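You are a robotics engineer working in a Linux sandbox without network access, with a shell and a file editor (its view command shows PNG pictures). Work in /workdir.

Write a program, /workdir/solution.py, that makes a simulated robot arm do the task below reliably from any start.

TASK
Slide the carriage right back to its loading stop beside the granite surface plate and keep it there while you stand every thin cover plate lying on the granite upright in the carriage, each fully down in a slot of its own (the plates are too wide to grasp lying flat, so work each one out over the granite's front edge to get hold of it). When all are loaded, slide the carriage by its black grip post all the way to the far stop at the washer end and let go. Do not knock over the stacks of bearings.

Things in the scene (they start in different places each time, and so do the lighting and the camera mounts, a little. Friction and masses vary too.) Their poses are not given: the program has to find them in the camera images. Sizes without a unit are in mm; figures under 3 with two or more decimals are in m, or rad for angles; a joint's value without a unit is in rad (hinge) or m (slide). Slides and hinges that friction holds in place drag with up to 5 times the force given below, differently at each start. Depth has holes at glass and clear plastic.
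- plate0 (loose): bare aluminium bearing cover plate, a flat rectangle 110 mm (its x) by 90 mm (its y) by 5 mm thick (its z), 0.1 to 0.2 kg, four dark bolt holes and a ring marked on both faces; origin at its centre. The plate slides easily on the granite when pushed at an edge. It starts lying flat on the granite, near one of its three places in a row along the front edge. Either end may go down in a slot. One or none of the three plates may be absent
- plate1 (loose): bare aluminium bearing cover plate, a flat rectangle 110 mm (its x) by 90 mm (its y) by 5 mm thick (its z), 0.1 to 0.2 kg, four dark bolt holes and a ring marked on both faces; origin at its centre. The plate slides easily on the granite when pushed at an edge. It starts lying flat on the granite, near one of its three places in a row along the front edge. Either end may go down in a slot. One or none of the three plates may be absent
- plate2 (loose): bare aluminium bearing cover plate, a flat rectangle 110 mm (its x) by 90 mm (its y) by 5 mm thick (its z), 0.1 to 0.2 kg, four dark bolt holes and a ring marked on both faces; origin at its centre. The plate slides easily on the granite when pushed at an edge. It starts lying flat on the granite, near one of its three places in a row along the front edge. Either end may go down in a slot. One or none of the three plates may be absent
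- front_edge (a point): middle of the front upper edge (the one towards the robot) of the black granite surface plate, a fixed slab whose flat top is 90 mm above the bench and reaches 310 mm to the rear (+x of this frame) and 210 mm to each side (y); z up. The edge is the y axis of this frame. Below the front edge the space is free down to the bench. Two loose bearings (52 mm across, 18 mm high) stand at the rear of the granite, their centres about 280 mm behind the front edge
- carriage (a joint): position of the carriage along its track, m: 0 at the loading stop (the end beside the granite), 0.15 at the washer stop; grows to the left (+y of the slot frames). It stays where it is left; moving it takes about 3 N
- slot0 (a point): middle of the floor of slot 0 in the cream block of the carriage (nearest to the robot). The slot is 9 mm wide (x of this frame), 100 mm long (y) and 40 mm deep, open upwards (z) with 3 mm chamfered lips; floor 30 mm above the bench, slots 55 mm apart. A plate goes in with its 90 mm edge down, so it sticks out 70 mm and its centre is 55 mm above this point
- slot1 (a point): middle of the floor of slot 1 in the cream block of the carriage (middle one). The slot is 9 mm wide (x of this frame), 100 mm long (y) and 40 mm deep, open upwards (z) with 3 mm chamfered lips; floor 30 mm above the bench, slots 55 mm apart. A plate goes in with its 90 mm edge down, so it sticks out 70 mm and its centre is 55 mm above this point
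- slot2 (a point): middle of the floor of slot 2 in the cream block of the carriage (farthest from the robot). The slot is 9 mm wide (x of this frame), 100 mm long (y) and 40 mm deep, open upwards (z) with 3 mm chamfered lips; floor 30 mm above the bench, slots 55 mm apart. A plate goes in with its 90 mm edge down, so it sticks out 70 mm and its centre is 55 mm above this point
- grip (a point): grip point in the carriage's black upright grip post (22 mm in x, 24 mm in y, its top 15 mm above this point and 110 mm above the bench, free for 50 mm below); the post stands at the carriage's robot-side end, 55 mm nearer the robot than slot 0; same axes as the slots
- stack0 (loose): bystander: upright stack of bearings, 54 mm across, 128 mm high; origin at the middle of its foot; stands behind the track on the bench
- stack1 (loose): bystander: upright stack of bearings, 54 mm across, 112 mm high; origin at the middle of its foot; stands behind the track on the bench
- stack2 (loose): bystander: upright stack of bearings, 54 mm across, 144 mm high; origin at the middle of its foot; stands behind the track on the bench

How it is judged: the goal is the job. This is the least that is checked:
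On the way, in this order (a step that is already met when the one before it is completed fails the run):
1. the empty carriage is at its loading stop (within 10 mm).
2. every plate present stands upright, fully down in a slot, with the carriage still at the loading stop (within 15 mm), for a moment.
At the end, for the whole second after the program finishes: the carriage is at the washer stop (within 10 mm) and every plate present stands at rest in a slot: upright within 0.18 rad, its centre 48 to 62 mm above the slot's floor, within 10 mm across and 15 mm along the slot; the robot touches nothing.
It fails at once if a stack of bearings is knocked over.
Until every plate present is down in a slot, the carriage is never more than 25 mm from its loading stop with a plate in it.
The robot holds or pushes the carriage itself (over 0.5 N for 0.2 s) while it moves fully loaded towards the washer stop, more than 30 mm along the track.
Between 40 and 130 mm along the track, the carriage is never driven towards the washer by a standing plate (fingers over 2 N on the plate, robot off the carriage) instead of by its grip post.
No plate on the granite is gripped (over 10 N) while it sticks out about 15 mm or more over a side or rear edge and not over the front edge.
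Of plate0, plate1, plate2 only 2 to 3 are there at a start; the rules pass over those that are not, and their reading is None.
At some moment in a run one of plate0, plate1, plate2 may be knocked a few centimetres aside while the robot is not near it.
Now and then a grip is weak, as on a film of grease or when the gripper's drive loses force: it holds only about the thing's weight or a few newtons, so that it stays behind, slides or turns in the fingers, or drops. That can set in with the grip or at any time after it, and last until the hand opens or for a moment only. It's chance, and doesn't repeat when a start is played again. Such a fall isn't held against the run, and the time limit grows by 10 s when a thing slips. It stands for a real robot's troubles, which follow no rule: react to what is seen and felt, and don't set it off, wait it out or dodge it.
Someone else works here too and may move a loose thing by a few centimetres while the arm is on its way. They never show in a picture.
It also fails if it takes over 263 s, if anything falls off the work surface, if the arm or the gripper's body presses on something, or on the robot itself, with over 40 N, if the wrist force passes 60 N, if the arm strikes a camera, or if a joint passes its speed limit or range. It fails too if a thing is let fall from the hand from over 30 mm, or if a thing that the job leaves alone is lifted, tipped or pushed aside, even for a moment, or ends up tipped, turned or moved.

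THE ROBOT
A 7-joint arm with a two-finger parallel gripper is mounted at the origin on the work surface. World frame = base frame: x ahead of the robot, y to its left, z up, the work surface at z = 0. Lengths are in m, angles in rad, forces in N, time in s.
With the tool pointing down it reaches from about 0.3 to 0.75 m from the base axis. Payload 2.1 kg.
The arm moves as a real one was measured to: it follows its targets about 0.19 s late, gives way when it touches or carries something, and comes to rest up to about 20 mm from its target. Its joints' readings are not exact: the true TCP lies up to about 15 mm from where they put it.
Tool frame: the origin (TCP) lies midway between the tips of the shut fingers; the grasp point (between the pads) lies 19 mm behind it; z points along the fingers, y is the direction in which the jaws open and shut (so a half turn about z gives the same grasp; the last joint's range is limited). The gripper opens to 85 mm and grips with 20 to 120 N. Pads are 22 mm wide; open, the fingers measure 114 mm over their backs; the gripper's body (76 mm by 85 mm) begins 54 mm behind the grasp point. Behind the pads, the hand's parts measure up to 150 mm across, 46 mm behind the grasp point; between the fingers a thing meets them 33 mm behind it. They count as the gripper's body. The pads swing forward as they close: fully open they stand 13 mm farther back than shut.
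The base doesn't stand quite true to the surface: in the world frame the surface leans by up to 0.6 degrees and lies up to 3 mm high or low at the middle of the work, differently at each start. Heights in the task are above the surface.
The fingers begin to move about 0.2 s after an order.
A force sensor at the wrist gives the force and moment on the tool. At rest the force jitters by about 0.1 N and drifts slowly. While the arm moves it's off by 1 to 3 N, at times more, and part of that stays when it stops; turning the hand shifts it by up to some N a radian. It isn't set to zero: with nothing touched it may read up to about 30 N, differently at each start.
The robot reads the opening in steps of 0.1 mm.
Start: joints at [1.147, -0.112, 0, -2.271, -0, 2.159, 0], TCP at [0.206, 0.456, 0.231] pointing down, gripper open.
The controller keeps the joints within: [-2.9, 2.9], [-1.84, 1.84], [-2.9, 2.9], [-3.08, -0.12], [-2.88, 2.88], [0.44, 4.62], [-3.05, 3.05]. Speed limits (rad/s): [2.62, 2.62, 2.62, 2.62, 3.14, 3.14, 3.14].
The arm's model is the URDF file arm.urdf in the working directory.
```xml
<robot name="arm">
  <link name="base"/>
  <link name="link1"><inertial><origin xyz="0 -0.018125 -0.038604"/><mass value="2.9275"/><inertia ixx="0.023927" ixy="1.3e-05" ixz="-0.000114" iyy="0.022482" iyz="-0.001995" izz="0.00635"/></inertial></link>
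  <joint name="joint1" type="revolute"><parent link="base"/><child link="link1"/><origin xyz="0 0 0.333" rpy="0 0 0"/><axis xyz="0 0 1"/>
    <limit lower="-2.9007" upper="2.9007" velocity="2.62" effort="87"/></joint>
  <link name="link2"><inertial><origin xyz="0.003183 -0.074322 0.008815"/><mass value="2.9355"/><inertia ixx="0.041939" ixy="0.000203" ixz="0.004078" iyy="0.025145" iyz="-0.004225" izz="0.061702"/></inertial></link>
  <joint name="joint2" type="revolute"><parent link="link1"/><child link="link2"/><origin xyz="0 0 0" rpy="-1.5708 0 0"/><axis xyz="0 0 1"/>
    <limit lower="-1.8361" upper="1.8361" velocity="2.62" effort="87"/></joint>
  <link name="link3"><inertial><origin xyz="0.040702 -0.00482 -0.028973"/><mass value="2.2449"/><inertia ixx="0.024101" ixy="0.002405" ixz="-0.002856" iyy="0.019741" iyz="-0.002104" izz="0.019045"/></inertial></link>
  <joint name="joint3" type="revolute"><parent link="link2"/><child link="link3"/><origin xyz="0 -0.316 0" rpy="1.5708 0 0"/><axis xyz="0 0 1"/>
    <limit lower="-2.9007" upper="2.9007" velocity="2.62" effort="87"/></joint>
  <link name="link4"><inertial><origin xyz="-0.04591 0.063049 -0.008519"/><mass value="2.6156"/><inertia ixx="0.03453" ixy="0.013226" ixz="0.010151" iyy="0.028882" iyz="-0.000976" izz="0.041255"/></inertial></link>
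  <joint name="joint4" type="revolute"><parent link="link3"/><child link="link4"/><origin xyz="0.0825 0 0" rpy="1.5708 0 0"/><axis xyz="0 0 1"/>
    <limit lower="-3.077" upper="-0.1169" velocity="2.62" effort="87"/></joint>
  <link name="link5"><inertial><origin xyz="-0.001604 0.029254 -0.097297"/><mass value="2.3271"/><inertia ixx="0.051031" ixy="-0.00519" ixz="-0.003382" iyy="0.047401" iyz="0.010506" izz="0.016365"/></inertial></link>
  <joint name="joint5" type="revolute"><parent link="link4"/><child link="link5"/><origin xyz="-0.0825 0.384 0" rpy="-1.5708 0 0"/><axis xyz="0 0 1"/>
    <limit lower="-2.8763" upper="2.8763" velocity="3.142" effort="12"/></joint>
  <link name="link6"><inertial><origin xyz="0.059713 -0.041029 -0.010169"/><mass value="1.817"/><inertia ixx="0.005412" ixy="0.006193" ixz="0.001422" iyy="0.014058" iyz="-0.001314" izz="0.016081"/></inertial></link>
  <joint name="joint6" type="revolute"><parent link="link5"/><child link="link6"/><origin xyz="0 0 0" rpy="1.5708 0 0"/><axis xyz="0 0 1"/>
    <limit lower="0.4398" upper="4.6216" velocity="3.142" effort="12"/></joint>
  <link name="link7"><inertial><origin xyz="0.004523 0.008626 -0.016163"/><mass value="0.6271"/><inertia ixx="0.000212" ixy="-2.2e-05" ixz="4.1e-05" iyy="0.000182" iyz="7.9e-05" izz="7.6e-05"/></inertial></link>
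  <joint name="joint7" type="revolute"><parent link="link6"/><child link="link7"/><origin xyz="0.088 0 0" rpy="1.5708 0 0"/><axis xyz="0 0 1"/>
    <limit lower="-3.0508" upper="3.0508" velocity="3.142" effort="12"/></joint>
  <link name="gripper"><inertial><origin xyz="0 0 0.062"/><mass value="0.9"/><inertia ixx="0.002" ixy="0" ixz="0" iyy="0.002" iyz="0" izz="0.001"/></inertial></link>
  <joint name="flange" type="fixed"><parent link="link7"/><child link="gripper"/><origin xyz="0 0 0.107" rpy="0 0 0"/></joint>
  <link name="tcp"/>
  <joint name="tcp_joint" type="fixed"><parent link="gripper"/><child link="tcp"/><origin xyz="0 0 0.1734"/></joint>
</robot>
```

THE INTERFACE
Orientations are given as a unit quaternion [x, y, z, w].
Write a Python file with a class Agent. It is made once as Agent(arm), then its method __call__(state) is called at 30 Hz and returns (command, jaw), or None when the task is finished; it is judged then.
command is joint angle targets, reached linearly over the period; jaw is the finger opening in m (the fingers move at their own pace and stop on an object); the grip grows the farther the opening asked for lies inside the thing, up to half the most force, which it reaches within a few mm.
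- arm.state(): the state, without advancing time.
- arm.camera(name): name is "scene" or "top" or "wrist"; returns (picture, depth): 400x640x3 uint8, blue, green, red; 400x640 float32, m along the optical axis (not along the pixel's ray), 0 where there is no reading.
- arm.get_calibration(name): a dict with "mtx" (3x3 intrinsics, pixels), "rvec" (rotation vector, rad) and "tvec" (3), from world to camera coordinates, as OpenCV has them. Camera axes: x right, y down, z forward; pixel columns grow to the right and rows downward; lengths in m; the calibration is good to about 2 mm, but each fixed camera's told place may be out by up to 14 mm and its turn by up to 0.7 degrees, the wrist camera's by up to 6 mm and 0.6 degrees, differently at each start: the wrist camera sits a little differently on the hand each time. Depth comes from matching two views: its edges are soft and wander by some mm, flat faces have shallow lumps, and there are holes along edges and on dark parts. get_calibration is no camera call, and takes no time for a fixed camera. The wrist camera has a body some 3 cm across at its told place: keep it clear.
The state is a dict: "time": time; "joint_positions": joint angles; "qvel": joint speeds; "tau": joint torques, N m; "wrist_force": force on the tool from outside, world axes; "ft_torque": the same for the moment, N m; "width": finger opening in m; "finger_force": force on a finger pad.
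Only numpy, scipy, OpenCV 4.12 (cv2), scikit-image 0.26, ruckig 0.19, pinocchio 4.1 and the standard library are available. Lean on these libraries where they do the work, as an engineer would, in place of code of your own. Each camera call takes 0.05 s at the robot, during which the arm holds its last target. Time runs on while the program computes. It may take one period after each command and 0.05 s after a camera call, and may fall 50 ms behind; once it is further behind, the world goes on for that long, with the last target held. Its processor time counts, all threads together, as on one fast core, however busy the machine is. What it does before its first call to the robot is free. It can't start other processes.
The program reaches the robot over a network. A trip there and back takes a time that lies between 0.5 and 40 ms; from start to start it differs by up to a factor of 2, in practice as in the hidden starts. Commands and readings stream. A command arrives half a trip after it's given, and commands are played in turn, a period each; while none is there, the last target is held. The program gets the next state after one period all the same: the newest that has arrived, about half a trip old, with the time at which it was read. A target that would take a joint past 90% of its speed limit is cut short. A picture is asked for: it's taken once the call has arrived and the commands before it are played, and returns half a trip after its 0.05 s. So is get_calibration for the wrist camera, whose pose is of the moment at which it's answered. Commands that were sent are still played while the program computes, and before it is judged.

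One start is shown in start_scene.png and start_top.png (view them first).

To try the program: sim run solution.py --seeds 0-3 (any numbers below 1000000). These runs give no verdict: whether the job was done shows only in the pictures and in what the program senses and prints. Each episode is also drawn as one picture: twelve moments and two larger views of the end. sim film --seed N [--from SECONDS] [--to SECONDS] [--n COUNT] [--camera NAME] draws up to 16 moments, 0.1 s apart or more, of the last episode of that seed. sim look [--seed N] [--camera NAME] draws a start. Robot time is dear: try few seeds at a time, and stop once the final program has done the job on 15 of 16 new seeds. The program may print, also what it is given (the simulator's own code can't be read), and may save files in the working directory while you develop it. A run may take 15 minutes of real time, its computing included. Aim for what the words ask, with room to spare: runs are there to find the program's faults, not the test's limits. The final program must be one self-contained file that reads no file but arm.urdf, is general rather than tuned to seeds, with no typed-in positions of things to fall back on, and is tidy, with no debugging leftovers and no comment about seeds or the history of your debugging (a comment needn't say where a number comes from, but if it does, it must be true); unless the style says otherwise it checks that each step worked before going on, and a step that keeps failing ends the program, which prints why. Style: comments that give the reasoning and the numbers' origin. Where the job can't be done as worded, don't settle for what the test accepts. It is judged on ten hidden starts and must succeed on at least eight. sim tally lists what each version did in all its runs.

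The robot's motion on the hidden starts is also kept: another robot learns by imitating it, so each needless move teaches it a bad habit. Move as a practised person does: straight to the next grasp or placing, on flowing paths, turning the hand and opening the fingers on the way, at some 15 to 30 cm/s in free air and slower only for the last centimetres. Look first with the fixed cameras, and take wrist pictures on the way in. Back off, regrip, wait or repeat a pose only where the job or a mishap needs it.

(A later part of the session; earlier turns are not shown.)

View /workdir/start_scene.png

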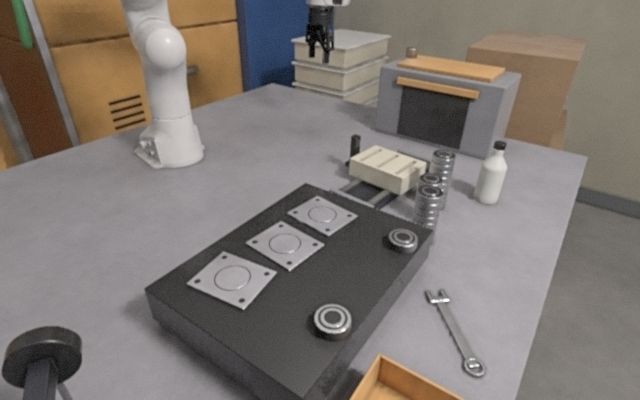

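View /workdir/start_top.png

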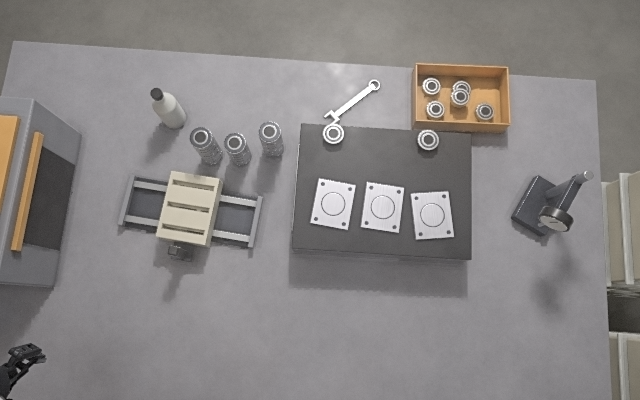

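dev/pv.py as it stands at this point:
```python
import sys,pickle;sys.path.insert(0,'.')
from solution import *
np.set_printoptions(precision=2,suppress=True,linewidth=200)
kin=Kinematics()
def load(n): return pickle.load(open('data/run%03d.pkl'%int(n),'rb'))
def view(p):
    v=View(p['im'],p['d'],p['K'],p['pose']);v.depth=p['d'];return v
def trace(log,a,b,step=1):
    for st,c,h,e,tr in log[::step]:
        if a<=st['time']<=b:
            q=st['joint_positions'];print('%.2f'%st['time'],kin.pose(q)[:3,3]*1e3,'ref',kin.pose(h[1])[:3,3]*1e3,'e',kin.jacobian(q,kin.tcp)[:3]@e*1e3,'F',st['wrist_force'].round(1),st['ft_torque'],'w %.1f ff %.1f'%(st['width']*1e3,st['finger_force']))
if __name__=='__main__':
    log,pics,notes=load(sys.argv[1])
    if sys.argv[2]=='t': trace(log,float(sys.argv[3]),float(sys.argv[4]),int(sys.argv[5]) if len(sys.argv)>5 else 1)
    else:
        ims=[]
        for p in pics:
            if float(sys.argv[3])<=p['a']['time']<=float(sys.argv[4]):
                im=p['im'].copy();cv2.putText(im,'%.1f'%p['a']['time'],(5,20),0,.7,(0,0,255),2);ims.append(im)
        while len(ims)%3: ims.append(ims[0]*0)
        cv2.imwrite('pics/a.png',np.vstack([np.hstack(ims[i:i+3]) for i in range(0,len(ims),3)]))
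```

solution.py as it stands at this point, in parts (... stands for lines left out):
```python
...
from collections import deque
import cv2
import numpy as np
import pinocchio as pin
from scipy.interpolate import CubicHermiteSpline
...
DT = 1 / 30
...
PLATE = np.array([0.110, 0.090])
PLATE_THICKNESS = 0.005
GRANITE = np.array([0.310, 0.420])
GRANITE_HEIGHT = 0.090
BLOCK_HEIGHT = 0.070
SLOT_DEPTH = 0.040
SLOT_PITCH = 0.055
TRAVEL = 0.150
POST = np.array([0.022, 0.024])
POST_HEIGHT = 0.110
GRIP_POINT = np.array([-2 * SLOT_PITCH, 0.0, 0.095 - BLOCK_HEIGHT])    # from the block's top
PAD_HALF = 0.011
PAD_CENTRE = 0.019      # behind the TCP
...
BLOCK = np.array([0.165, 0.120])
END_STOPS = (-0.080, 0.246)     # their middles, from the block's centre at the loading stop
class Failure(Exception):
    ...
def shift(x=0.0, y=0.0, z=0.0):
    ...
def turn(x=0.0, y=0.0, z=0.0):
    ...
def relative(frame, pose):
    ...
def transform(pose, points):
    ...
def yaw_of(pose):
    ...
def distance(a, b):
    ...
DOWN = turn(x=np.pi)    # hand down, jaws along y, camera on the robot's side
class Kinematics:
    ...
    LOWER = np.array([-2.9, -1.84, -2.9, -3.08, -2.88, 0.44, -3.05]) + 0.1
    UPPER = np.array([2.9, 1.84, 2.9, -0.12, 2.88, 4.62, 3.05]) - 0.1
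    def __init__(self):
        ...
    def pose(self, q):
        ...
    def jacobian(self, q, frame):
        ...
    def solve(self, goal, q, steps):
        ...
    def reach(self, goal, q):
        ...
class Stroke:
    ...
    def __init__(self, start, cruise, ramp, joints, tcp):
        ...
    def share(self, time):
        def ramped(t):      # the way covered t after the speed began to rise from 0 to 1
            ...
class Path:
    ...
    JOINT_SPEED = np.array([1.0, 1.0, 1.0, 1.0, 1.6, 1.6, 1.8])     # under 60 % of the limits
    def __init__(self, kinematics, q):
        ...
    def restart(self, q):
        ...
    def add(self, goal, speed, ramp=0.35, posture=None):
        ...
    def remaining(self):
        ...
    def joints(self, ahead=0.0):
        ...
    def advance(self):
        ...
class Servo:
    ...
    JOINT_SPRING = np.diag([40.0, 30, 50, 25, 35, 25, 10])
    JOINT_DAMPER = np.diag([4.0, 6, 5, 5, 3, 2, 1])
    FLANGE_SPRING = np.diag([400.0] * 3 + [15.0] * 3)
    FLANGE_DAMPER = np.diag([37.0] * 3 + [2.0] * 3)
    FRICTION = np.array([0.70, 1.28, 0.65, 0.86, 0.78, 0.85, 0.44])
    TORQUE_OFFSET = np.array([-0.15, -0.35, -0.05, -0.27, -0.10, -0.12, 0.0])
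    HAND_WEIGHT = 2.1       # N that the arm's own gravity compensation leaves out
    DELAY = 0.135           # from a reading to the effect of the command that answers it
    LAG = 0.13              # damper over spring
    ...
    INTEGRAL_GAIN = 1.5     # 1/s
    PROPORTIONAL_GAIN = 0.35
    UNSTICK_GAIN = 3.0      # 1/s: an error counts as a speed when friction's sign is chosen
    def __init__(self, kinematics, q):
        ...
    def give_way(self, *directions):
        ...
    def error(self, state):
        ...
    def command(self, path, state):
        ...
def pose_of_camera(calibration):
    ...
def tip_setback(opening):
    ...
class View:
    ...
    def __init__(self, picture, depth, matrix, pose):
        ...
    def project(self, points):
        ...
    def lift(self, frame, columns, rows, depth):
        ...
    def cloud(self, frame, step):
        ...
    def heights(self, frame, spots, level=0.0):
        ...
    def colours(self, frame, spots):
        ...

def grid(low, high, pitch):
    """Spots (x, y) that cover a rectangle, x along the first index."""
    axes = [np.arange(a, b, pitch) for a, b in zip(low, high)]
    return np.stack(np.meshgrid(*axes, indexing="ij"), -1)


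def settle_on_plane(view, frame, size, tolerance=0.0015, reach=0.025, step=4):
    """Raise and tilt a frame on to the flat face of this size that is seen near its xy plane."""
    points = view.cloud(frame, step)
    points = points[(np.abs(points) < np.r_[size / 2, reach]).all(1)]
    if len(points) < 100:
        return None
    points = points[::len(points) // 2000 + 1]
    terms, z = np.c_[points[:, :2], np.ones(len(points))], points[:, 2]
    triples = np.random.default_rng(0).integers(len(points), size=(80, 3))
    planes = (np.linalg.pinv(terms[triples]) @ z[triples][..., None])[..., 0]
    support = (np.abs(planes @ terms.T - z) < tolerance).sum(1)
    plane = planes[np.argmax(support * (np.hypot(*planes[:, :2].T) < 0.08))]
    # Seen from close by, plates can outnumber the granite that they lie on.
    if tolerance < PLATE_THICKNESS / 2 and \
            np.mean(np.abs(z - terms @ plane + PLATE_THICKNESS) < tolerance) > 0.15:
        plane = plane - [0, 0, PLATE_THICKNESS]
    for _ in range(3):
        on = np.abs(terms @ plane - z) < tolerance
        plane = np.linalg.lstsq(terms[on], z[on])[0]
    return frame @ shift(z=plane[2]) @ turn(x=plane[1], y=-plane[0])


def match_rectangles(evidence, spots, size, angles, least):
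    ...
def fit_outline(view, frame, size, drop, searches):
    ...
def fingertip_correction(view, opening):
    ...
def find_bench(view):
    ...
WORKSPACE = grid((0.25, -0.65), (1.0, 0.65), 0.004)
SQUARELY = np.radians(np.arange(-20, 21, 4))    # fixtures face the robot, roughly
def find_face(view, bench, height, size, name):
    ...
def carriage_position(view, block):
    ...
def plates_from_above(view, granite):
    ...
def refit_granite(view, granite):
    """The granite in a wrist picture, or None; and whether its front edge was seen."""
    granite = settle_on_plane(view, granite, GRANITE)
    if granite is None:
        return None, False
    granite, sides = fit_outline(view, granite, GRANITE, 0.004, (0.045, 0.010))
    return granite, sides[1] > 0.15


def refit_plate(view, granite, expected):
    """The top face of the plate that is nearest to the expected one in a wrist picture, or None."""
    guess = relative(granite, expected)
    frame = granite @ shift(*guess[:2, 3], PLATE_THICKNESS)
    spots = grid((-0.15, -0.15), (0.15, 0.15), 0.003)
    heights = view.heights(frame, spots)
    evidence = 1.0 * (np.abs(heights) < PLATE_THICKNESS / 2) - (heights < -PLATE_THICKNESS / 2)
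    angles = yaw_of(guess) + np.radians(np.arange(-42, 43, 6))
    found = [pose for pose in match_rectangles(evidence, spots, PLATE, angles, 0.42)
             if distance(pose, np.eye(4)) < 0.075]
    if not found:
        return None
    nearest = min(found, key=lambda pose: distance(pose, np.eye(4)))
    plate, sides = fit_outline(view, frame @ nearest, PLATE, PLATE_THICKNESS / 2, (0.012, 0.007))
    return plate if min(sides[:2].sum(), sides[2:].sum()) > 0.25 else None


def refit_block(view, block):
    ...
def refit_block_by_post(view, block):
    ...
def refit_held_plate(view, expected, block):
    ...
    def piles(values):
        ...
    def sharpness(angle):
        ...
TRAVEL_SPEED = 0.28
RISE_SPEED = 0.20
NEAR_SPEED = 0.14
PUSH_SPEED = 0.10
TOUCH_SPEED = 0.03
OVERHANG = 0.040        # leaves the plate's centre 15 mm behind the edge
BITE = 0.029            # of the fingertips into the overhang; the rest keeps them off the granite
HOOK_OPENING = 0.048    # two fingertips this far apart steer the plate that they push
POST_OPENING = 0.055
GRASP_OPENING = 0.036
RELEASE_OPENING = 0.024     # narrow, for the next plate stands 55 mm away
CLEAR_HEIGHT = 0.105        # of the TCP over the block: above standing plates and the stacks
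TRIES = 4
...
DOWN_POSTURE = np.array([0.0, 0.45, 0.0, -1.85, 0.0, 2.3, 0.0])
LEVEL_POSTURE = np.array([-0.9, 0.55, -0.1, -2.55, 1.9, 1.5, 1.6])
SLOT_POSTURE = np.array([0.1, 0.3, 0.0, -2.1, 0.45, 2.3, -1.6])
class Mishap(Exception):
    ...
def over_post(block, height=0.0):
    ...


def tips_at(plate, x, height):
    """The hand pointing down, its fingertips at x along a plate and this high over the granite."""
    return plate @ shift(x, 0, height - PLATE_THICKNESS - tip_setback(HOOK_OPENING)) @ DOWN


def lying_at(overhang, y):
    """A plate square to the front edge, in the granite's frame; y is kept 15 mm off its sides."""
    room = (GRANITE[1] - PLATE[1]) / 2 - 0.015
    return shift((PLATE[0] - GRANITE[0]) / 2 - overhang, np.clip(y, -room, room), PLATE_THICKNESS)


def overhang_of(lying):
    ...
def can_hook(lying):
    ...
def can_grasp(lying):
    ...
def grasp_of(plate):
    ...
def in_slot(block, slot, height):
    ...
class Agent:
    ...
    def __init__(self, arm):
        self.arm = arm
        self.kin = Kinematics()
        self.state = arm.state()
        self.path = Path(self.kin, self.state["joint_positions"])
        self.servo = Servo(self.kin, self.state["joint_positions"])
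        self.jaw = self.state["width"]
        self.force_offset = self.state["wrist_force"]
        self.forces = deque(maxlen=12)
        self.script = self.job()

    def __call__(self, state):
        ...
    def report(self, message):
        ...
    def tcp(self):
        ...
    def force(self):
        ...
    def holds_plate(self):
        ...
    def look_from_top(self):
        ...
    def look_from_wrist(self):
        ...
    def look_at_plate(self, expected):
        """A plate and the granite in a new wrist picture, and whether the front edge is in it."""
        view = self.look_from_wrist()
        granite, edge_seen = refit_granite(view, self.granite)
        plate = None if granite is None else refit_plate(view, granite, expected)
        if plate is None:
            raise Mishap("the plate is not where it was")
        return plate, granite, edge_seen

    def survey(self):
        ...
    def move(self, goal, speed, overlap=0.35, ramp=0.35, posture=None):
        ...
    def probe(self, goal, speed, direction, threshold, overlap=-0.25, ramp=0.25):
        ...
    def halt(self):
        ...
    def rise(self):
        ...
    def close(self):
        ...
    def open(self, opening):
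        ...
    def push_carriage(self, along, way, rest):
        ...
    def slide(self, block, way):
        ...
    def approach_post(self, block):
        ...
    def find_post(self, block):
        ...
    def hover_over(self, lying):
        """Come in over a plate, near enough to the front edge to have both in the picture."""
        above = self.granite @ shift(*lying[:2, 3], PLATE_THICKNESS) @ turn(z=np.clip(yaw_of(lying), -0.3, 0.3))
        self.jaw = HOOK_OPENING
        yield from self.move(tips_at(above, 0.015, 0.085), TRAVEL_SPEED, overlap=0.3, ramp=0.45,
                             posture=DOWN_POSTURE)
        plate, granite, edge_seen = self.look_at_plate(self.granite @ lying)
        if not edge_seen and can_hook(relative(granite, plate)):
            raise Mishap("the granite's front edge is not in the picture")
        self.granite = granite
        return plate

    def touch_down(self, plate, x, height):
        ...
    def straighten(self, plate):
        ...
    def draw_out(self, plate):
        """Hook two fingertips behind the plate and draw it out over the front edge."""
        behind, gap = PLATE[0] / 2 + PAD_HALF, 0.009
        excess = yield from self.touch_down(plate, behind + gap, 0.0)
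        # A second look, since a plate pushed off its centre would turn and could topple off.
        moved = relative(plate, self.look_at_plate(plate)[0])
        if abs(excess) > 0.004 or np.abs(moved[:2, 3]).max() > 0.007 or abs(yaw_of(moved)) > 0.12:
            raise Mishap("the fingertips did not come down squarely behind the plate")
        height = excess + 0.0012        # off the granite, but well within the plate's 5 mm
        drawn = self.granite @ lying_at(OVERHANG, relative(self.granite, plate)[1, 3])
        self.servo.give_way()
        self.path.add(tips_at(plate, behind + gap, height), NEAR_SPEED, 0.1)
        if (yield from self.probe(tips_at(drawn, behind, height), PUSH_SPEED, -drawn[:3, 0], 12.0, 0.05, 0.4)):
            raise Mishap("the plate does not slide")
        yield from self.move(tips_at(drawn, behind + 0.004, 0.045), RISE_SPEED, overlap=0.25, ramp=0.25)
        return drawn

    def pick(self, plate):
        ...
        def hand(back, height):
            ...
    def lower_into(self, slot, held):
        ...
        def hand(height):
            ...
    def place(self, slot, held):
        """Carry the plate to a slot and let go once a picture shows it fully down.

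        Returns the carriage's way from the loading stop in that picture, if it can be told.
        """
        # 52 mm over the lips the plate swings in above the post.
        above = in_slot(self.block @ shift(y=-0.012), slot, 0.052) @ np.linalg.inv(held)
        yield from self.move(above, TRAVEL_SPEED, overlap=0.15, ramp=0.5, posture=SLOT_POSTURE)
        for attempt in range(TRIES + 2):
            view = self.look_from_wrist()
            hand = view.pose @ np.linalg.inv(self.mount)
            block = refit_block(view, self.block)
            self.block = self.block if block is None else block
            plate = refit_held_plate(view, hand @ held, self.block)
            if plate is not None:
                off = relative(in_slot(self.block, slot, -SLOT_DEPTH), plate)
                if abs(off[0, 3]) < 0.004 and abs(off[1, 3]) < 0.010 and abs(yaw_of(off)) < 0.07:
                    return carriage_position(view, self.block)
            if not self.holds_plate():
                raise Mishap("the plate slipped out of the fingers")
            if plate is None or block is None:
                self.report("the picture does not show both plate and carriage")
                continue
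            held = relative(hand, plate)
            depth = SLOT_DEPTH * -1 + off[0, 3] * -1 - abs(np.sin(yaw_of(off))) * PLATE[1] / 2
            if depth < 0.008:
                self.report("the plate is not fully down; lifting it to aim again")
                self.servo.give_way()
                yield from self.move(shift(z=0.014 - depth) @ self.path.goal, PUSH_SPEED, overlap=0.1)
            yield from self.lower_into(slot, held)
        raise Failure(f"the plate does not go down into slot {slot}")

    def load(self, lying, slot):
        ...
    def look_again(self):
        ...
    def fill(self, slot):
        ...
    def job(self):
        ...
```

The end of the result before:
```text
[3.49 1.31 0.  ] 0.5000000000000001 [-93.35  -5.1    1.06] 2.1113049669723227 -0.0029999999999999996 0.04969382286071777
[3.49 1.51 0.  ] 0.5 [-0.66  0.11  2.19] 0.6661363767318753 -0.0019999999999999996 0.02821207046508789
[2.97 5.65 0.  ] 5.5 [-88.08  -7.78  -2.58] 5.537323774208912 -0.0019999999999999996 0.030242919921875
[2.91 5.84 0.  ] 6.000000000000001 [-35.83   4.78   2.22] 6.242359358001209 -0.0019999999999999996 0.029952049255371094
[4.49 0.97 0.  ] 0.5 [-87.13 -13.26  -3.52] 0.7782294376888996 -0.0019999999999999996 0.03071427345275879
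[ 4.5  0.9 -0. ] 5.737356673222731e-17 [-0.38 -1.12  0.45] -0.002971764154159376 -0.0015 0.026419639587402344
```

```bash
cd /workdir; sim run dev/w.py --seeds 3-6; tail -n 50 data/run00[2-5].txt
```

```text
seed 3: ran (53.44 s, 0.27 s of it while the program computed)
  peaks (forces smoothed over 0.04 s; joint_speed as a share of its limit): {'wrist_N': 23.64, 'joint_speed': 0.68}; upsets: ['plate2 knocked at 33.0 s']
  printed:
    52.1 s: done: 3 plates stand in the carriage at the washer stop
    run 5 []
seed 4: ran (24.04 s, 0.38 s of it while the program computed)
  peaks (forces smoothed over 0.04 s; joint_speed as a share of its limit): {'wrist_N': 18.9, 'joint_speed': 0.31}
  printed:
    8.4 s: the plate is not where it was
    13.2 s: the plate is not where it was
    17.9 s: the plate is not where it was
    22.6 s: the plate is not where it was
    22.6 s: giving up: no plate got into slot 2 in 4 tries
    run 2 []
seed 5: ran (39.58 s, 0.33 s of it while the program computed)
  peaks (forces smoothed over 0.04 s; joint_speed as a share of its limit): {'wrist_N': 20.96, 'joint_speed': 0.68}
  printed:
    38.3 s: done: 2 plates stand in the carriage at the washer stop
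    run 3 []
seed 6: ran (53.98 s, 0.33 s of it while the program computed)
  peaks (forces smoothed over 0.04 s; joint_speed as a share of its limit): {'wrist_N': 21.28, 'joint_speed': 0.67}; upsets: ['plate0 knocked at 19.1 s']
  printed:
    52.7 s: done: 3 plates stand in the carriage at the washer stop
    run 4 []
seed 3 drawn, picture: /workdir/pics/film_14_3.png
seed 4 drawn, picture: /workdir/pics/film_14_4.png
seed 5 drawn, picture: /workdir/pics/film_14_5.png
seed 6 drawn, picture: /workdir/pics/film_14_6.png
4 run
==> data/run002.txt <==
1.8 post [15.0 -4.1 18.9 | -0.7 -1.6 0.2] mount [-0.0686 -0.0092 -0.1453]
4.7 slide 0.1040 (0.1087, True) [ -1.3348 -17.0179   2.6689]
7.0 plate [-0.9 -9.0 -0.3 | -1.6 -1.4 -1.4] overhang -60.0 yaw 2.5 True
8.3 touch 0.0001
8.4 !! the plate is not where it was
11.8 plate [-2.6 5.9 -0.0 | 0.0 0.0 -2.5] overhang -59.9 yaw 2.7 True
13.1 touch 0.0001
13.2 !! the plate is not where it was
16.6 plate [-1.2 2.3 -0.2 | -0.0 0.0 -2.0] overhang -60.1 yaw 2.7 True
17.9 touch 0.0002
17.9 !! the plate is not where it was
21.3 plate [-2.3 5.8 0.2 | 0.0 -0.0 -2.5] overhang -59.9 yaw 2.8 True
22.6 touch 0.0002
22.6 !! the plate is not where it was
22.6 !! giving up: no plate got into slot 2 in 4 tries

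==> data/run003.txt <==
1.8 post [9.5 -1.7 10.7 | -0.4 -1.7 1.4] mount [-0.0656 -0.0077 -0.1433]
4.4 slide 0.0610 (0.0644, True) [ -2.0913 -19.6229   2.1364]
6.7 plate [-1.8 -8.5 -1.5 | -1.1 -1.2 1.2] overhang -47.8 yaw -9.5 True
7.9 touch 0.0005
8.0 plate [0.0 0.3 -1.7 | -0.2 0.1 -0.3] overhang -48.4 yaw -10.1 False
11.1 plate [-7.5 7.8 -4.9 | 0.7 1.5 0.4] overhang 39.4 yaw -1.4 True
15.8 held [4.0 1.9 0.0 | 0.0 0.0 0.5] slot [-93.5 -3.8 -2.3 | 1.8 1.3 2.2]
18.4 held [-0.5 0.4 0.0 | -0.0 0.0 0.5] slot [-0.5 -0.4 1.8 | 0.2 -0.0 0.9]
18.4 way -0.0035
20.6 plate [-3.1 -1.0 -2.5 | -0.1 0.4 -2.0] overhang -49.1 yaw 7.6 True
21.8 touch 0.0017
21.9 plate [0.2 1.2 -0.6 | -0.2 0.0 -0.0] overhang -49.3 yaw 9.0 False
25.1 plate [-5.4 9.2 -5.9 | 0.9 1.3 1.7] overhang 39.6 yaw 0.8 True
29.8 held [4.5 1.6 -0.0 | -0.0 -0.0 -0.5] slot [-86.4 -11.9 -4.6 | 2.8 2.2 0.3]
31.8 held [-0.0 0.4 -0.0 | -0.0 0.0 0.5] slot [-0.1 -1.3 1.6 | 0.8 -0.0 0.6]
31.8 way -0.0020
37.0 slide 0.1500 (0.1511, True) [ 1.7414 17.7116 -2.1843]
38.3 !! done: 2 plates stand in the carriage at the washer stop

==> data/run004.txt <==
1.9 post [17.4 -2.1 5.3 | -0.2 -1.8 -0.1] mount [-0.0701 -0.0072 -0.1366]
4.6 slide 0.0610 (0.0653, True) [ -2.7374 -19.17     2.9351]
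6.9 plate [-7.8 -7.0 -5.3 | -1.2 -0.9 1.4] overhang -39.9 yaw 7.1 True
8.1 touch 0.0002
8.2 plate [-1.3 2.6 -2.0 | -0.1 0.1 -0.0] overhang -38.9 yaw 6.7 False
11.3 plate [-6.8 10.2 -4.1 | 1.3 1.3 0.5] overhang 37.9 yaw -0.2 False
16.0 held [3.5 1.1 0.0 | -0.0 0.0 1.0] slot [-95.7 -7.1 -4.5 | 2.8 1.1 2.3]
18.1 held [-0.0 -0.1 0.0 | 0.0 0.0 -0.5] slot [-0.2 -1.2 1.3 | 0.4 0.1 -0.3]
18.1 way -0.0025
20.4 plate [22.4 69.2 -3.3 | -0.2 0.3 -2.1] overhang -55.9 yaw 8.0 True
21.8 touch 0.0030
21.9 plate [1.4 4.0 0.4 | 0.0 -0.2 0.5] overhang -57.7 yaw 7.9 False
25.1 plate [-6.3 12.6 -2.4 | 1.6 1.1 0.7] overhang 40.7 yaw -0.2 True
29.8 held [4.0 1.8 0.0 | -0.0 0.0 0.5] slot [-86.9 -11.0 -4.7 | 3.3 2.4 1.6]
31.9 held [-0.0 -0.2 0.0 | -0.0 -0.0 -0.5] slot [-0.2 -1.6 1.5 | 0.8 0.1 -0.3]
31.9 way -0.0020
34.5 plate [-3.7 1.9 -3.1 | -0.2 0.3 4.0] overhang -55.6 yaw -1.5 True
35.8 touch 0.0011
35.8 plate [0.0 1.5 -1.2 | -0.2 0.1 -0.2] overhang -55.7 yaw -1.6 False
39.3 plate [-5.2 11.7 -7.6 | 1.1 1.3 0.8] overhang 41.7 yaw -0.2 False
44.2 held [5.5 2.3 0.0 | -0.0 0.0 -0.0] slot [-85.5 -11.4 -5.3 | 1.9 1.2 0.5]
46.1 held [-0.5 -0.5 0.0 | 0.0 0.0 0.0] slot [-0.1 -3.0 1.7 | 0.4 0.2 0.0]
46.1 way -0.0015
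51.4 slide 0.1500 (0.1514, True) [ 3.4374 18.3403 -3.2672]
52.7 !! done: 3 plates stand in the carriage at the washer stop

==> data/run005.txt <==
1.9 post [10.3 9.4 1.1 | -0.2 -1.7 -1.4] mount [-0.0693 -0.0092 -0.1386]
4.7 slide 0.0525 (0.0581, True) [ -1.5434 -21.9446   2.7814]
6.9 plate [-9.5 -10.4 -3.7 | -1.4 -1.0 0.7] overhang -46.2 yaw 10.6 True
8.1 touch 0.0010
8.2 plate [-0.6 1.0 -1.3 | -0.1 0.0 0.2] overhang -46.5 yaw 10.4 False
11.2 plate [-6.7 10.5 -4.4 | 0.9 1.1 1.2] overhang 39.7 yaw 0.0 True
15.9 held [3.5 0.4 -0.0 | -0.0 0.0 0.5] slot [-94.4 -3.9 -3.1 | 3.4 2.4 2.0]
17.8 held [-0.0 0.5 0.0 | 0.0 0.0 0.5] slot [-0.5 -0.7 2.1 | 0.0 -0.2 0.4]
17.8 way -0.0015
20.1 plate [-3.0 -1.1 -3.2 | -0.2 0.3 0.8] overhang -50.2 yaw -4.6 True
21.2 touch 0.0014
21.3 plate [-1.5 1.2 -0.9 | -0.2 0.1 -0.2] overhang -48.8 yaw -4.8 False
24.6 plate [-4.5 12.4 -5.8 | 1.0 1.1 0.3] overhang 40.4 yaw -0.0 True
29.4 held [3.0 0.5 0.0 | 0.0 -0.0 0.5] slot [-88.4 -11.7 -5.1 | 2.2 1.5 1.0]
31.5 held [-0.0 -0.2 0.0 | -0.0 -0.0 -0.5] slot [-0.4 -1.5 1.4 | 0.1 -0.0 -0.3]
31.5 way -0.0020
34.1 plate [-6.0 -2.3 -2.9 | -0.2 0.3 0.4] overhang -56.4 yaw 0.5 True
35.3 touch 0.0018
35.4 plate [-0.3 1.9 -0.6 | -0.2 0.1 -0.2] overhang -55.9 yaw 0.2 False
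38.9 plate [-3.2 13.3 -8.1 | 1.2 1.2 0.8] overhang 36.3 yaw -0.2 False
43.7 held [3.5 0.6 0.0 | 0.0 -0.0 0.5] slot [-88.0 -14.3 -5.3 | 2.8 1.9 1.1]
45.7 held [0.0 0.0 0.0 | 0.0 -0.0 -0.5] slot [-0.6 -1.8 0.9 | 0.6 0.1 -0.2]
45.7 way -0.0015
50.9 slide 0.1500 (0.1513, True) [ 2.6772 21.4515 -2.7265]
52.1 !! done: 3 plates stand in the carriage at the washer stop
```

```bash
cd /workdir; python dev/pv.py 2 p 6 10; cp pics/a.png pics/b.png; python dev/pv.py 4 p 18 26; python -c "
import cv2,numpy as np;cv2.imwrite('pics/a.png',np.vstack([cv2.imread('pics/b.png'),cv2.imread('pics/a.png')]))"
cat > dev/h5.py <<'E'
from pv import *
import solution as S
log,pics,notes=load(2);p0,p1=pics[2],pics[3];P,G,_=p0['plate'];v=view(p1);g,seen=refit_granite(v,G);print(relative(G,g)[:3,3]*1e3,seen)
fo=S.fit_outline
def f(*a):
    r=fo(*a);print(r[1]);return r
S.fit_outline=f
print(refit_plate(v,g,P))
E
python dev/h5.py
```

View /workdir/pics/a.png

```text
[-0.26 -2.3   1.16] False
None
```

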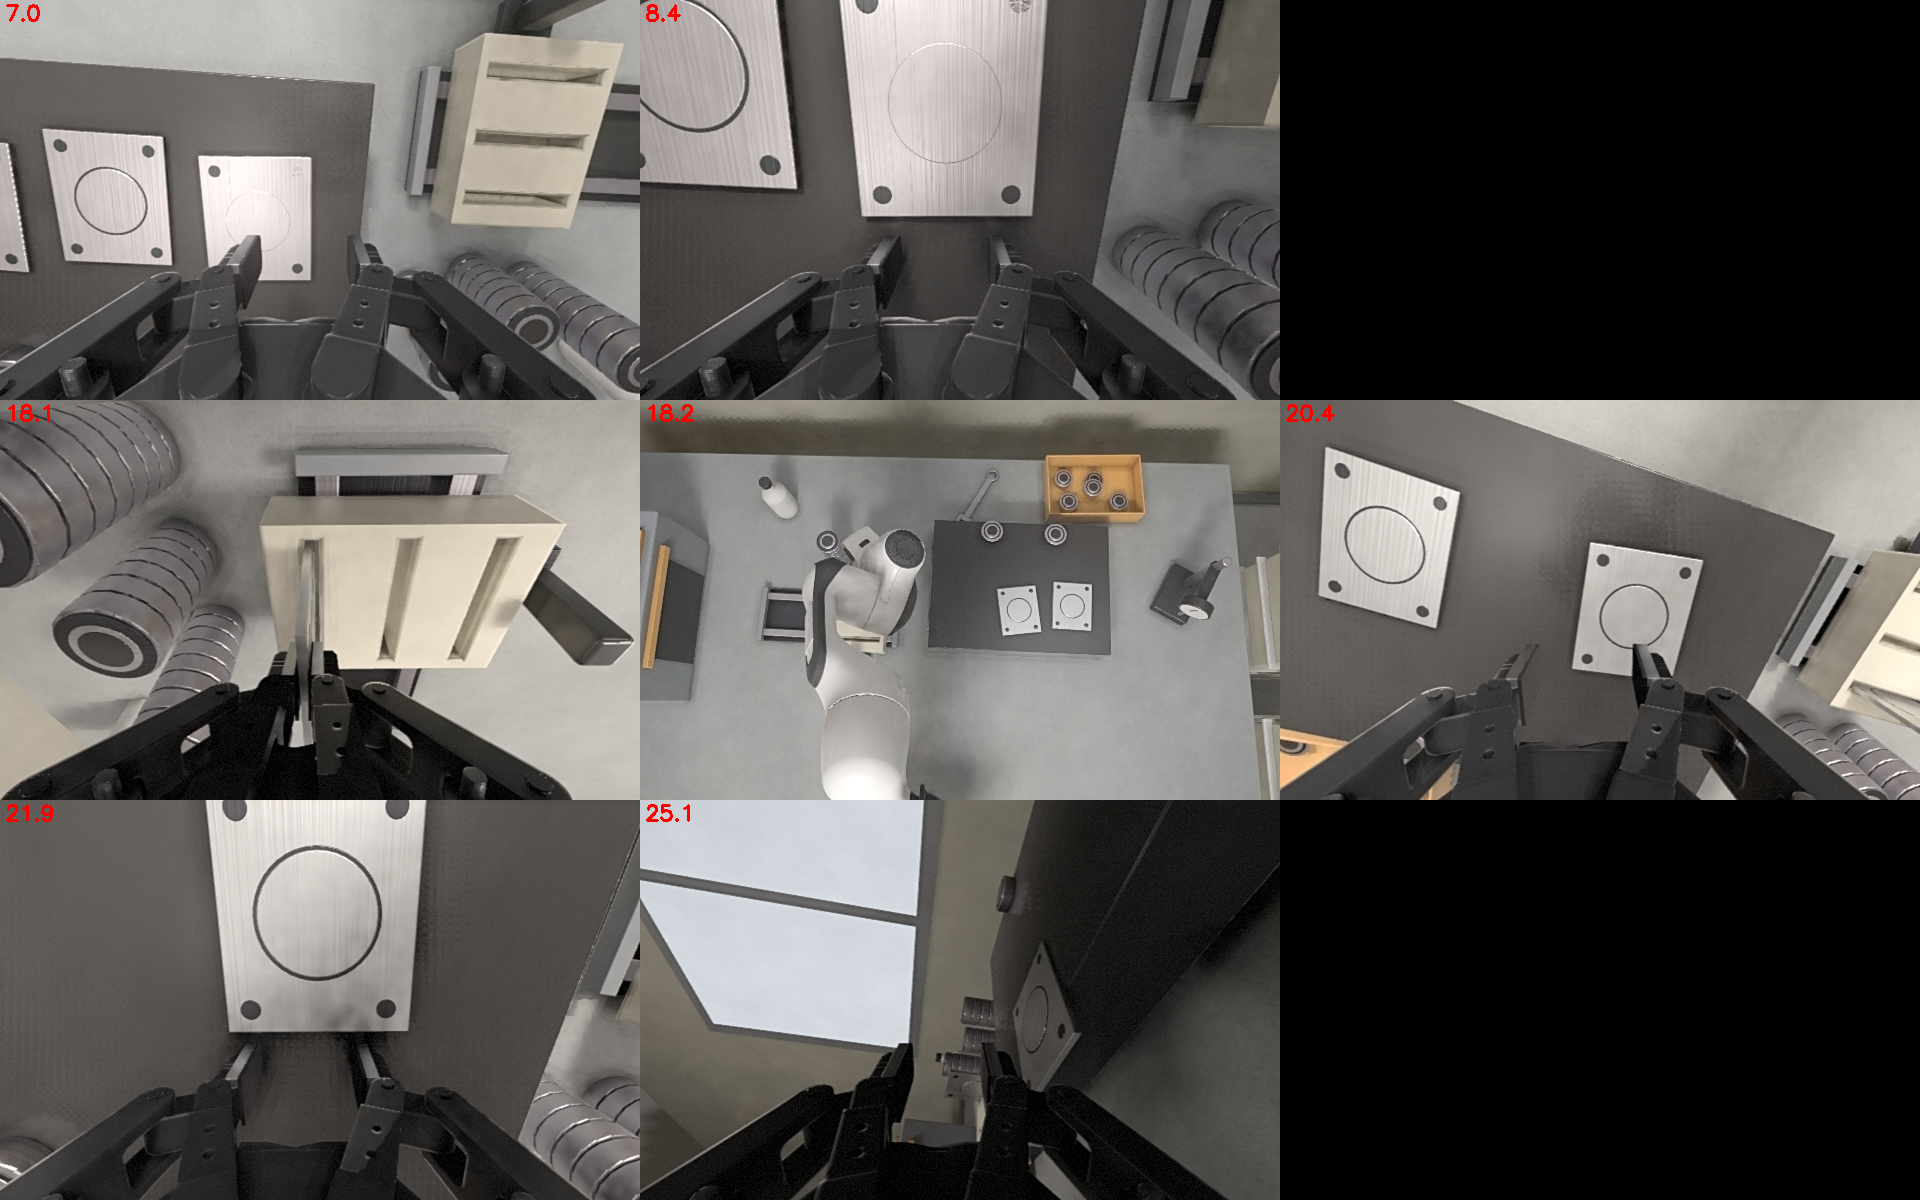

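```bash
cd /workdir; python - <<'E'
s=open('solution.py').read()
def rep(a,b):
    global s
    assert s.count(a)==1,(s.count(a),a);s=s.replace(a,b)
rep('''def settle_on_plane(view, frame, size, tolerance=0.0015, reach=0.025, step=4):
    """Raise and tilt a frame on to the flat face of this size that is seen near its xy plane."""''','''def settle_on_plane(view, frame, size, tolerance=0.0012, reach=0.025, step=4, ledge=0.0):
    """Raise and tilt a frame on to the flat face of this size that is seen near its xy plane.

    Things `ledge` thick may lie on the face, and from close by they may cover most of it.
    """''')
a=s.index("    support = (np.abs(planes");b=s.index("    for _ in range(3):\n        on =")
s=s[:a]+'''    planes = np.vstack([planes, planes - (0, 0, ledge)])
    heights = z - planes @ terms.T
    support = (np.abs(heights) < tolerance).sum(1) + 0.9 * (np.abs(heights - ledge) < tolerance).sum(1)
    plane = planes[np.argmax(support * (np.hypot(*planes[:, :2].T) < 0.08))]
    for _ in range(3):
        flat = z - ledge * (z - terms @ plane > ledge / 2)
        on = np.abs(terms @ plane - flat) < tolerance
        plane = np.linalg.lstsq(terms[on], flat[on])[0]
'''+s[s.index("    return frame @ shift(z=plane[2])"):]
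rep("settle_on_plane(view, granite, GRANITE)","settle_on_plane(view, granite, GRANITE, ledge=PLATE_THICKNESS)")
rep("grid((-0.15, -0.15), (0.15, 0.15), 0.003)","grid((-0.17, -0.17), (0.17, 0.17), 0.0034)")
rep("np.eye(4)) < 0.075]","np.eye(4)) < 0.11]")
rep('''    return plate @ shift(x, 0, height - PLATE_THICKNESS - tip_setback(HOOK_OPENING)) @ DOWN
''','''    # Upright, the hand reaches 0.8 m; beyond 0.77 m it leans outwards on the tips' near edge.
    edge = plate @ shift(x - PAD_HALF, 0, height - PLATE_THICKNESS)
    lean = np.clip((np.hypot(*edge[:2, 3]) + PAD_HALF - 0.77) / 0.24, 0.0, 0.4)
    return edge @ turn(y=-lean) @ shift(PAD_HALF, 0, -tip_setback(HOOK_OPENING)) @ DOWN
''')
rep('''def lying_at(''','''def plumb(frame, drop):
    """The shift that corrects a level frame in a wrist picture for going down to it by `drop`.

    The picture shows level things tilted by a degree or two. That is mostly the hand's own
    tilt, which the joint readings miss, so the true way down is the base's vertical.
    """
    return shift(*frame[:2, 2] * drop)


def lying_at(''')
rep('''        return plate, granite, edge_seen
''','''        correction = plumb(granite, relative(granite, self.tcp())[2, 3])
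        return correction @ plate, correction @ granite, edge_seen
''')
rep('''        above = self.granite @ shift(*lying[:2, 3], PLATE_THICKNESS) @ turn(z=np.clip(yaw_of(lying), -0.3, 0.3))
''','''        x = min(lying[0, 3], 0.105 - GRANITE[0] / 2)
        above = self.granite @ shift(x, lying[1, 3], PLATE_THICKNESS) @ turn(z=np.clip(yaw_of(lying), -0.3, 0.3))
''')
rep('''        plate, granite, edge_seen = self.look_at_plate(self.granite @ lying)
        if not edge_seen and can_hook(relative(granite, plate)):
            raise Mishap("the granite's front edge is not in the picture")
        self.granite = granite
''','''        plate, self.granite, edge_seen = self.look_at_plate(self.granite @ lying)
        self.edge_known |= edge_seen
        if not self.edge_known:
            raise Mishap("the granite's front edge is not in the picture")
''')
rep("        self.script = self.job()","        self.edge_known = False     # whether the wrist camera has seen the granite's front edge\n        self.script = self.job()")
rep("abs(excess) > 0.004 or np.abs(moved[:2, 3]).max() > 0.007","abs(excess) > 0.006 or np.abs(moved[:2, 3]).max() > 0.009")
rep('''            depth = SLOT_DEPTH * -1 + off[0, 3] * -1 - abs(np.sin(yaw_of(off))) * PLATE[1] / 2
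            if depth < 0.008:''','''            lowest = -SLOT_DEPTH - off[0, 3] - abs(np.sin(yaw_of(off))) * PLATE[1] / 2    # corner, over the lips
            self.block = plumb(block, lowest) @ block
            if lowest < 0.008:''')
rep("shift(z=0.014 - depth)","shift(z=0.014 - lowest)")
open('solution.py','w').write(s)
E
cat > dev/h5.py <<'E'
from pv import *
import solution as S,time
for n in sys.argv[1:]:
  log,pics,notes=load(n);last=None
  for p in pics:
    if 'plate' in p: last=p['plate']
    elif not(n=='2' and p['k']=='wrist' and last): continue
    P,G,_=last;v=view(p);t=time.time();g,seen=refit_granite(v,G);r=refit_plate(v,g,P);print(n,round(p['a']['time'],1),relative(G,g)[:3,3]*1e3,np.degrees(pin.log3(relative(G,g)[:3,:3])),seen,r is not None and relative(P,r)[:3,3]*1e3,round(time.time()-t,3))
E
python dev/h5.py 2 4
```

```text
2 7.0 [ 0.05 -0.16 -0.07] [ 0.02  0.02 -0.01] True [ 0.02 -0.03 -0.02] 0.037
2 8.4 [-0.03  2.05 -1.62] [-0.2  0.1  0.1] False [-1.75  1.72 -1.97] 0.031
2 11.8 [ 0.03 -0.02 -0.07] [-0.    0.01  0.04] True [ 0.06 -0.01 -0.07] 0.028
2 13.2 [-0.    0.84 -1.56] [-0.19  0.07  0.47] False [-0.64  0.34 -1.91] 0.029
2 16.6 [ 0.07  0.15 -0.1 ] [0.02 0.   0.01] True [ 0.02 -0.01 -0.06] 0.029
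2 17.9 [-0.    1.49 -1.57] [-0.18  0.07 -0.22] False [-1.5   2.31 -1.9 ] 0.032
2 21.3 [-0.11 -0.36 -0.07] [ 0.03 -0.   -0.  ] True [ 0.02 -0.05 -0.01] 0.03
2 22.6 [-0.    0.31 -1.77] [-0.18  0.06  0.4 ] False [-0.72  0.27 -2.11] 0.028
4 6.9 [0.19 0.31 0.02] [-0.   -0.01  0.15] True [-0.04  0.    0.01] 0.03
4 8.2 [-0.    0.04  0.06] [-0.03  0.04 -0.  ] False [0.01 0.04 0.04] 0.029
4 11.3 [-0.58  1.53  0.04] [-0.02 -0.06 -0.23] True [-0.02  0.14 -0.15] 0.027
4 20.4 [-0.   -0.    0.01] [ 0.01 -0.01 -0.07] True [-0.01 -0.01  0.01] 0.027
4 21.9 [0.   0.18 0.02] [-0.    0.03  0.02] False [-0.    0.03  0.04] 0.028
4 25.1 [0.13 0.45 0.01] [ 0.02 -0.03 -0.54] False [ 0.12  0.1  -0.04] 0.027
4 34.5 [ 0.02  0.16 -0.01] [-0.   -0.01 -0.01] True [ 0.   -0.   -0.01] 0.026
4 35.8 [ 0.   -0.05  0.01] [-0.01  0.01 -0.01] False [-0.02  0.    0.05] 0.026
4 39.3 [ 0.14 -0.04 -0.08] [-0.01 -0.02 -0.13] False [ 0.23  0.38 -0.11] 0.024
```

```bash
cd /workdir; sim run dev/w.py --seeds 4; sim run dev/w.py --seeds 7-12 | grep -v drawn; grep -h "held\|touch" data/run00[6-9].txt data/run01*.txt | awk '/touch/{printf "%s ",$3} /held/{print}'
```

```text
seed 4: ran (54.43 s, 0.33 s of it while the program computed)
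  peaks (forces smoothed over 0.04 s; joint_speed as a share of its limit): {'wrist_N': 19.95, 'joint_speed': 0.67}
  printed:
    53.1 s: done: 3 plates stand in the carriage at the washer stop
    run 6 []
seed 4 drawn, picture: /workdir/pics/film_15_4.png
1 run
seed 7: ran (56.39 s, 0.37 s of it while the program computed)
  peaks (forces smoothed over 0.04 s; joint_speed as a share of its limit): {'wrist_N': 22.93, 'joint_speed': 0.68}; upsets: ['plate1 knocked at 29.2 s']
  printed:
    46.0 s: the plate is not fully down; lifting it to aim again
    55.1 s: done: 3 plates stand in the carriage at the washer stop
    run 9 []
seed 8: ran (53.11 s, 0.4 s of it while the program computed)
  peaks (forces smoothed over 0.04 s; joint_speed as a share of its limit): {'wrist_N': 23.48, 'joint_speed': 0.68}; upsets: ['plate2 knocked at 15.1 s']
  printed:
    51.7 s: done: 3 plates stand in the carriage at the washer stop
    run 8 []
seed 9: ran (53.23 s, 0.33 s of it while the program computed)
  peaks (forces smoothed over 0.04 s; joint_speed as a share of its limit): {'wrist_N': 15.25, 'joint_speed': 0.67}
  printed:
    51.9 s: done: 3 plates stand in the carriage at the washer stop
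    run 10 ['40.8 !! weak 8.8994 0.0049']
seed 10: ran (53.9 s, 0.39 s of it while the program computed)
  peaks (forces smoothed over 0.04 s; joint_speed as a share of its limit): {'wrist_N': 21.12, 'joint_speed': 0.67}; upsets: ['plate1 knocked at 19.8 s']
  printed:
    52.5 s: done: 3 plates stand in the carriage at the washer stop
    run 7 []
seed 11: ran (63.27 s, 0.49 s of it while the program computed)
  peaks (forces smoothed over 0.04 s; joint_speed as a share of its limit): {'wrist_N': 17.3, 'joint_speed': 0.68}; upsets: ['plate2 knocked at 24.5 s']
  printed:
    33.9 s: the plate lies badly; straightening it
    37.9 s: the plate still lies badly
    42.3 s: the plate lies badly; straightening it
    45.9 s: the plate still lies badly
    50.3 s: the plate lies badly; straightening it
    53.9 s: the plate still lies badly
    58.3 s: the plate lies badly; straightening it
    61.9 s: the plate still lies badly
    61.9 s: giving up: no plate got into slot 0 in 4 tries
    run 12 ['26.9 !! weak 13.1718 0.0048']
seed 12: ran (49.55 s, 0.33 s of it while the program computed)
  peaks (forces smoothed over 0.04 s; joint_speed as a share of its limit): {'wrist_N': 21.22, 'joint_speed': 0.68}; upsets: ['plate0 knocked at 14.6 s']
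  printed:
    20.9 s: the plate lies badly; straightening it
    25.4 s: the plate still lies badly
    29.4 s: the plate lies badly; straightening it
    32.9 s: the plate still lies badly
    36.9 s: the plate lies badly; straightening it
    40.6 s: the plate still lies badly
    44.5 s: the plate lies badly; straightening it
    48.2 s: the plate still lies badly
    48.2 s: giving up: no plate got into slot 0 in 4 tries
    run 11 []
6 run
0.0002 16.6 held [3.5 -0.0 0.0 | -0.0 -0.0 -0.5] slot [-95.2 -6.3 -2.8 | 2.7 1.2 0.8]
18.7 held [-0.0 0.3 0.0 | 0.0 -0.0 0.5] slot [-0.2 -0.4 1.7 | 0.5 0.0 0.8]
0.0007 30.2 held [3.5 -0.2 0.0 | -0.0 0.0 -0.5] slot [-86.7 -13.5 -4.9 | 3.5 2.2 0.2]
32.1 held [-0.0 0.4 0.0 | -0.0 0.0 0.5] slot [-0.1 -0.1 0.8 | 0.1 -0.0 0.7]
0.0004 44.5 held [3.0 0.2 0.0 | 0.0 -0.0 -0.5] slot [-88.1 -14.6 -5.0 | 1.8 1.4 0.0]
46.6 held [0.0 -0.1 -0.0 | -0.0 -0.0 0.5] slot [-0.1 -0.8 1.5 | 0.5 0.0 0.7]
0.0018 16.0 held [2.5 1.3 0.0 | -0.0 -0.0 1.5] slot [-96.0 -6.3 -2.9 | 2.8 1.5 3.1]
18.2 held [0.5 -0.0 0.0 | -0.0 -0.0 -0.5] slot [-0.1 -0.9 1.4 | 0.6 0.1 -0.2]
0.0021 29.7 held [2.5 0.0 0.0 | 0.0 -0.0 0.5] slot [-88.7 -11.9 -4.5 | 2.5 1.4 1.2]
31.7 held [0.5 -0.0 0.0 | -0.0 -0.0 -0.5] slot [-0.3 -0.1 1.6 | -0.2 -0.0 -0.5]
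0.0019 44.0 held [3.5 -0.1 0.0 | 0.0 -0.0 -0.5] slot [-88.2 -12.5 -5.0 | 2.0 1.2 0.3]
46.0 held [-0.5 0.2 -0.0 | -0.0 0.0 0.5] slot [-0.4 -1.0 1.4 | 0.1 -0.2 0.4]
0.0008 16.0 held [3.0 -0.1 0.0 | -0.0 -0.0 -0.5] slot [-95.1 -5.7 -3.1 | 1.9 0.6 1.3]
18.0 held [-0.5 0.1 0.0 | -0.0 -0.0 0.5] slot [-0.6 -0.3 0.6 | 0.9 0.1 0.6]
0.0015 29.1 held [2.5 -0.5 0.0 | -0.0 -0.0 0.0] slot [-89.1 -12.6 -3.9 | 2.9 2.3 1.0]
31.2 held [-0.5 0.4 0.0 | 0.0 -0.0 0.5] slot [-0.6 -0.0 1.1 | 0.2 -0.3 0.5]
0.0017 43.3 held [3.0 0.9 -0.0 | -0.0 -0.0 0.0] slot [-88.9 -11.8 -3.6 | 2.1 1.4 0.7]
45.2 held [-0.0 0.2 0.0 | 0.0 -0.0 1.0] slot [-0.7 -1.4 -0.0 | 0.5 0.1 1.0]
-0.0018 16.3 held [5.0 1.7 0.0 | -0.0 -0.0 -0.5] slot [-94.7 -0.3 -4.2 | 1.4 0.8 1.1]
18.9 held [-0.5 -0.1 0.0 | -0.0 0.0 0.5] slot [-0.1 -0.5 1.3 | 0.5 -0.1 0.8]
-0.0010 30.4 held [5.0 1.7 -0.0 | -0.0 -0.0 0.5] slot [-84.8 -10.9 -3.5 | 2.3 1.7 1.2]
32.4 held [0.5 0.0 0.0 | 0.0 -0.0 -0.5] slot [0.3 -1.3 0.2 | 0.6 0.1 -0.5]
-0.0010 44.8 held [5.0 1.9 0.0 | 0.0 -0.0 -0.5] slot [-85.7 -14.2 -3.9 | 3.3 1.9 0.6]
46.0 held [-0.5 0.0 0.0 | 0.0 0.0 0.5] slot [-39.4 -0.7 -1.2 | 0.4 0.1 0.6]
48.5 held [0.5 -0.2 0.0 | 0.0 -0.0 -0.5] slot [0.7 -1.2 2.2 | 0.2 -0.2 -0.5]
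0.0004 15.9 held [2.5 0.2 0.0 | 0.0 0.0 0.0] slot [-93.7 -4.1 -4.1 | 2.1 1.5 2.1]
17.9 held [-0.0 0.4 0.0 | -0.0 -0.0 0.5] slot [0.2 -0.8 0.4 | 0.4 0.2 0.6]
0.0009 29.4 held [2.5 0.9 0.0 | -0.0 -0.0 -0.0] slot [-88.8 -10.6 -4.0 | 2.8 1.8 0.8]
31.4 held [-0.0 -0.6 0.0 | -0.0 0.0 -0.5] slot [0.1 -1.8 0.3 | 0.5 0.2 -0.4]
0.0011 43.6 held [1.6 4.5 0.0 | 0.0 -0.0 4.5] slot [-89.5 -9.9 -4.2 | 3.6 1.7 5.4]
45.5 held [0.0 0.0 0.0 | 0.0 -0.0 -0.5] slot [-0.1 -1.5 -0.2 | 0.3 0.3 -0.6]
0.0011 16.2 held [4.0 -0.5 -0.0 | -0.0 -0.0 0.0] slot [-93.0 -7.1 -3.2 | 1.3 1.3 1.1]
18.4 held [-0.0 0.5 0.0 | 0.0 0.0 0.5] slot [-0.2 0.1 1.2 | 0.7 -0.1 0.8]
0.0016 0.0014 0.0012 0.0014 0.0016 16.0 held [4.0 0.6 0.0 | -0.0 0.0 1.0] slot [-94.5 -5.3 -3.6 | 2.4 1.3 3.3]
18.0 held [0.0 0.1 0.0 | 0.0 0.0 -0.5] slot [-0.3 -0.3 -0.5 | 0.8 0.3 -0.4]
0.0025 29.4 held [3.1 5.3 0.0 | 0.0 -0.0 5.0] slot [-88.1 -8.7 -3.8 | 2.6 2.2 5.7]
31.3 held [-0.0 0.3 0.0 | 0.0 -0.0 0.5] slot [-0.3 -0.4 0.0 | 0.7 0.1 0.5]
0.0024 0.0020 0.0020 0.0020
```

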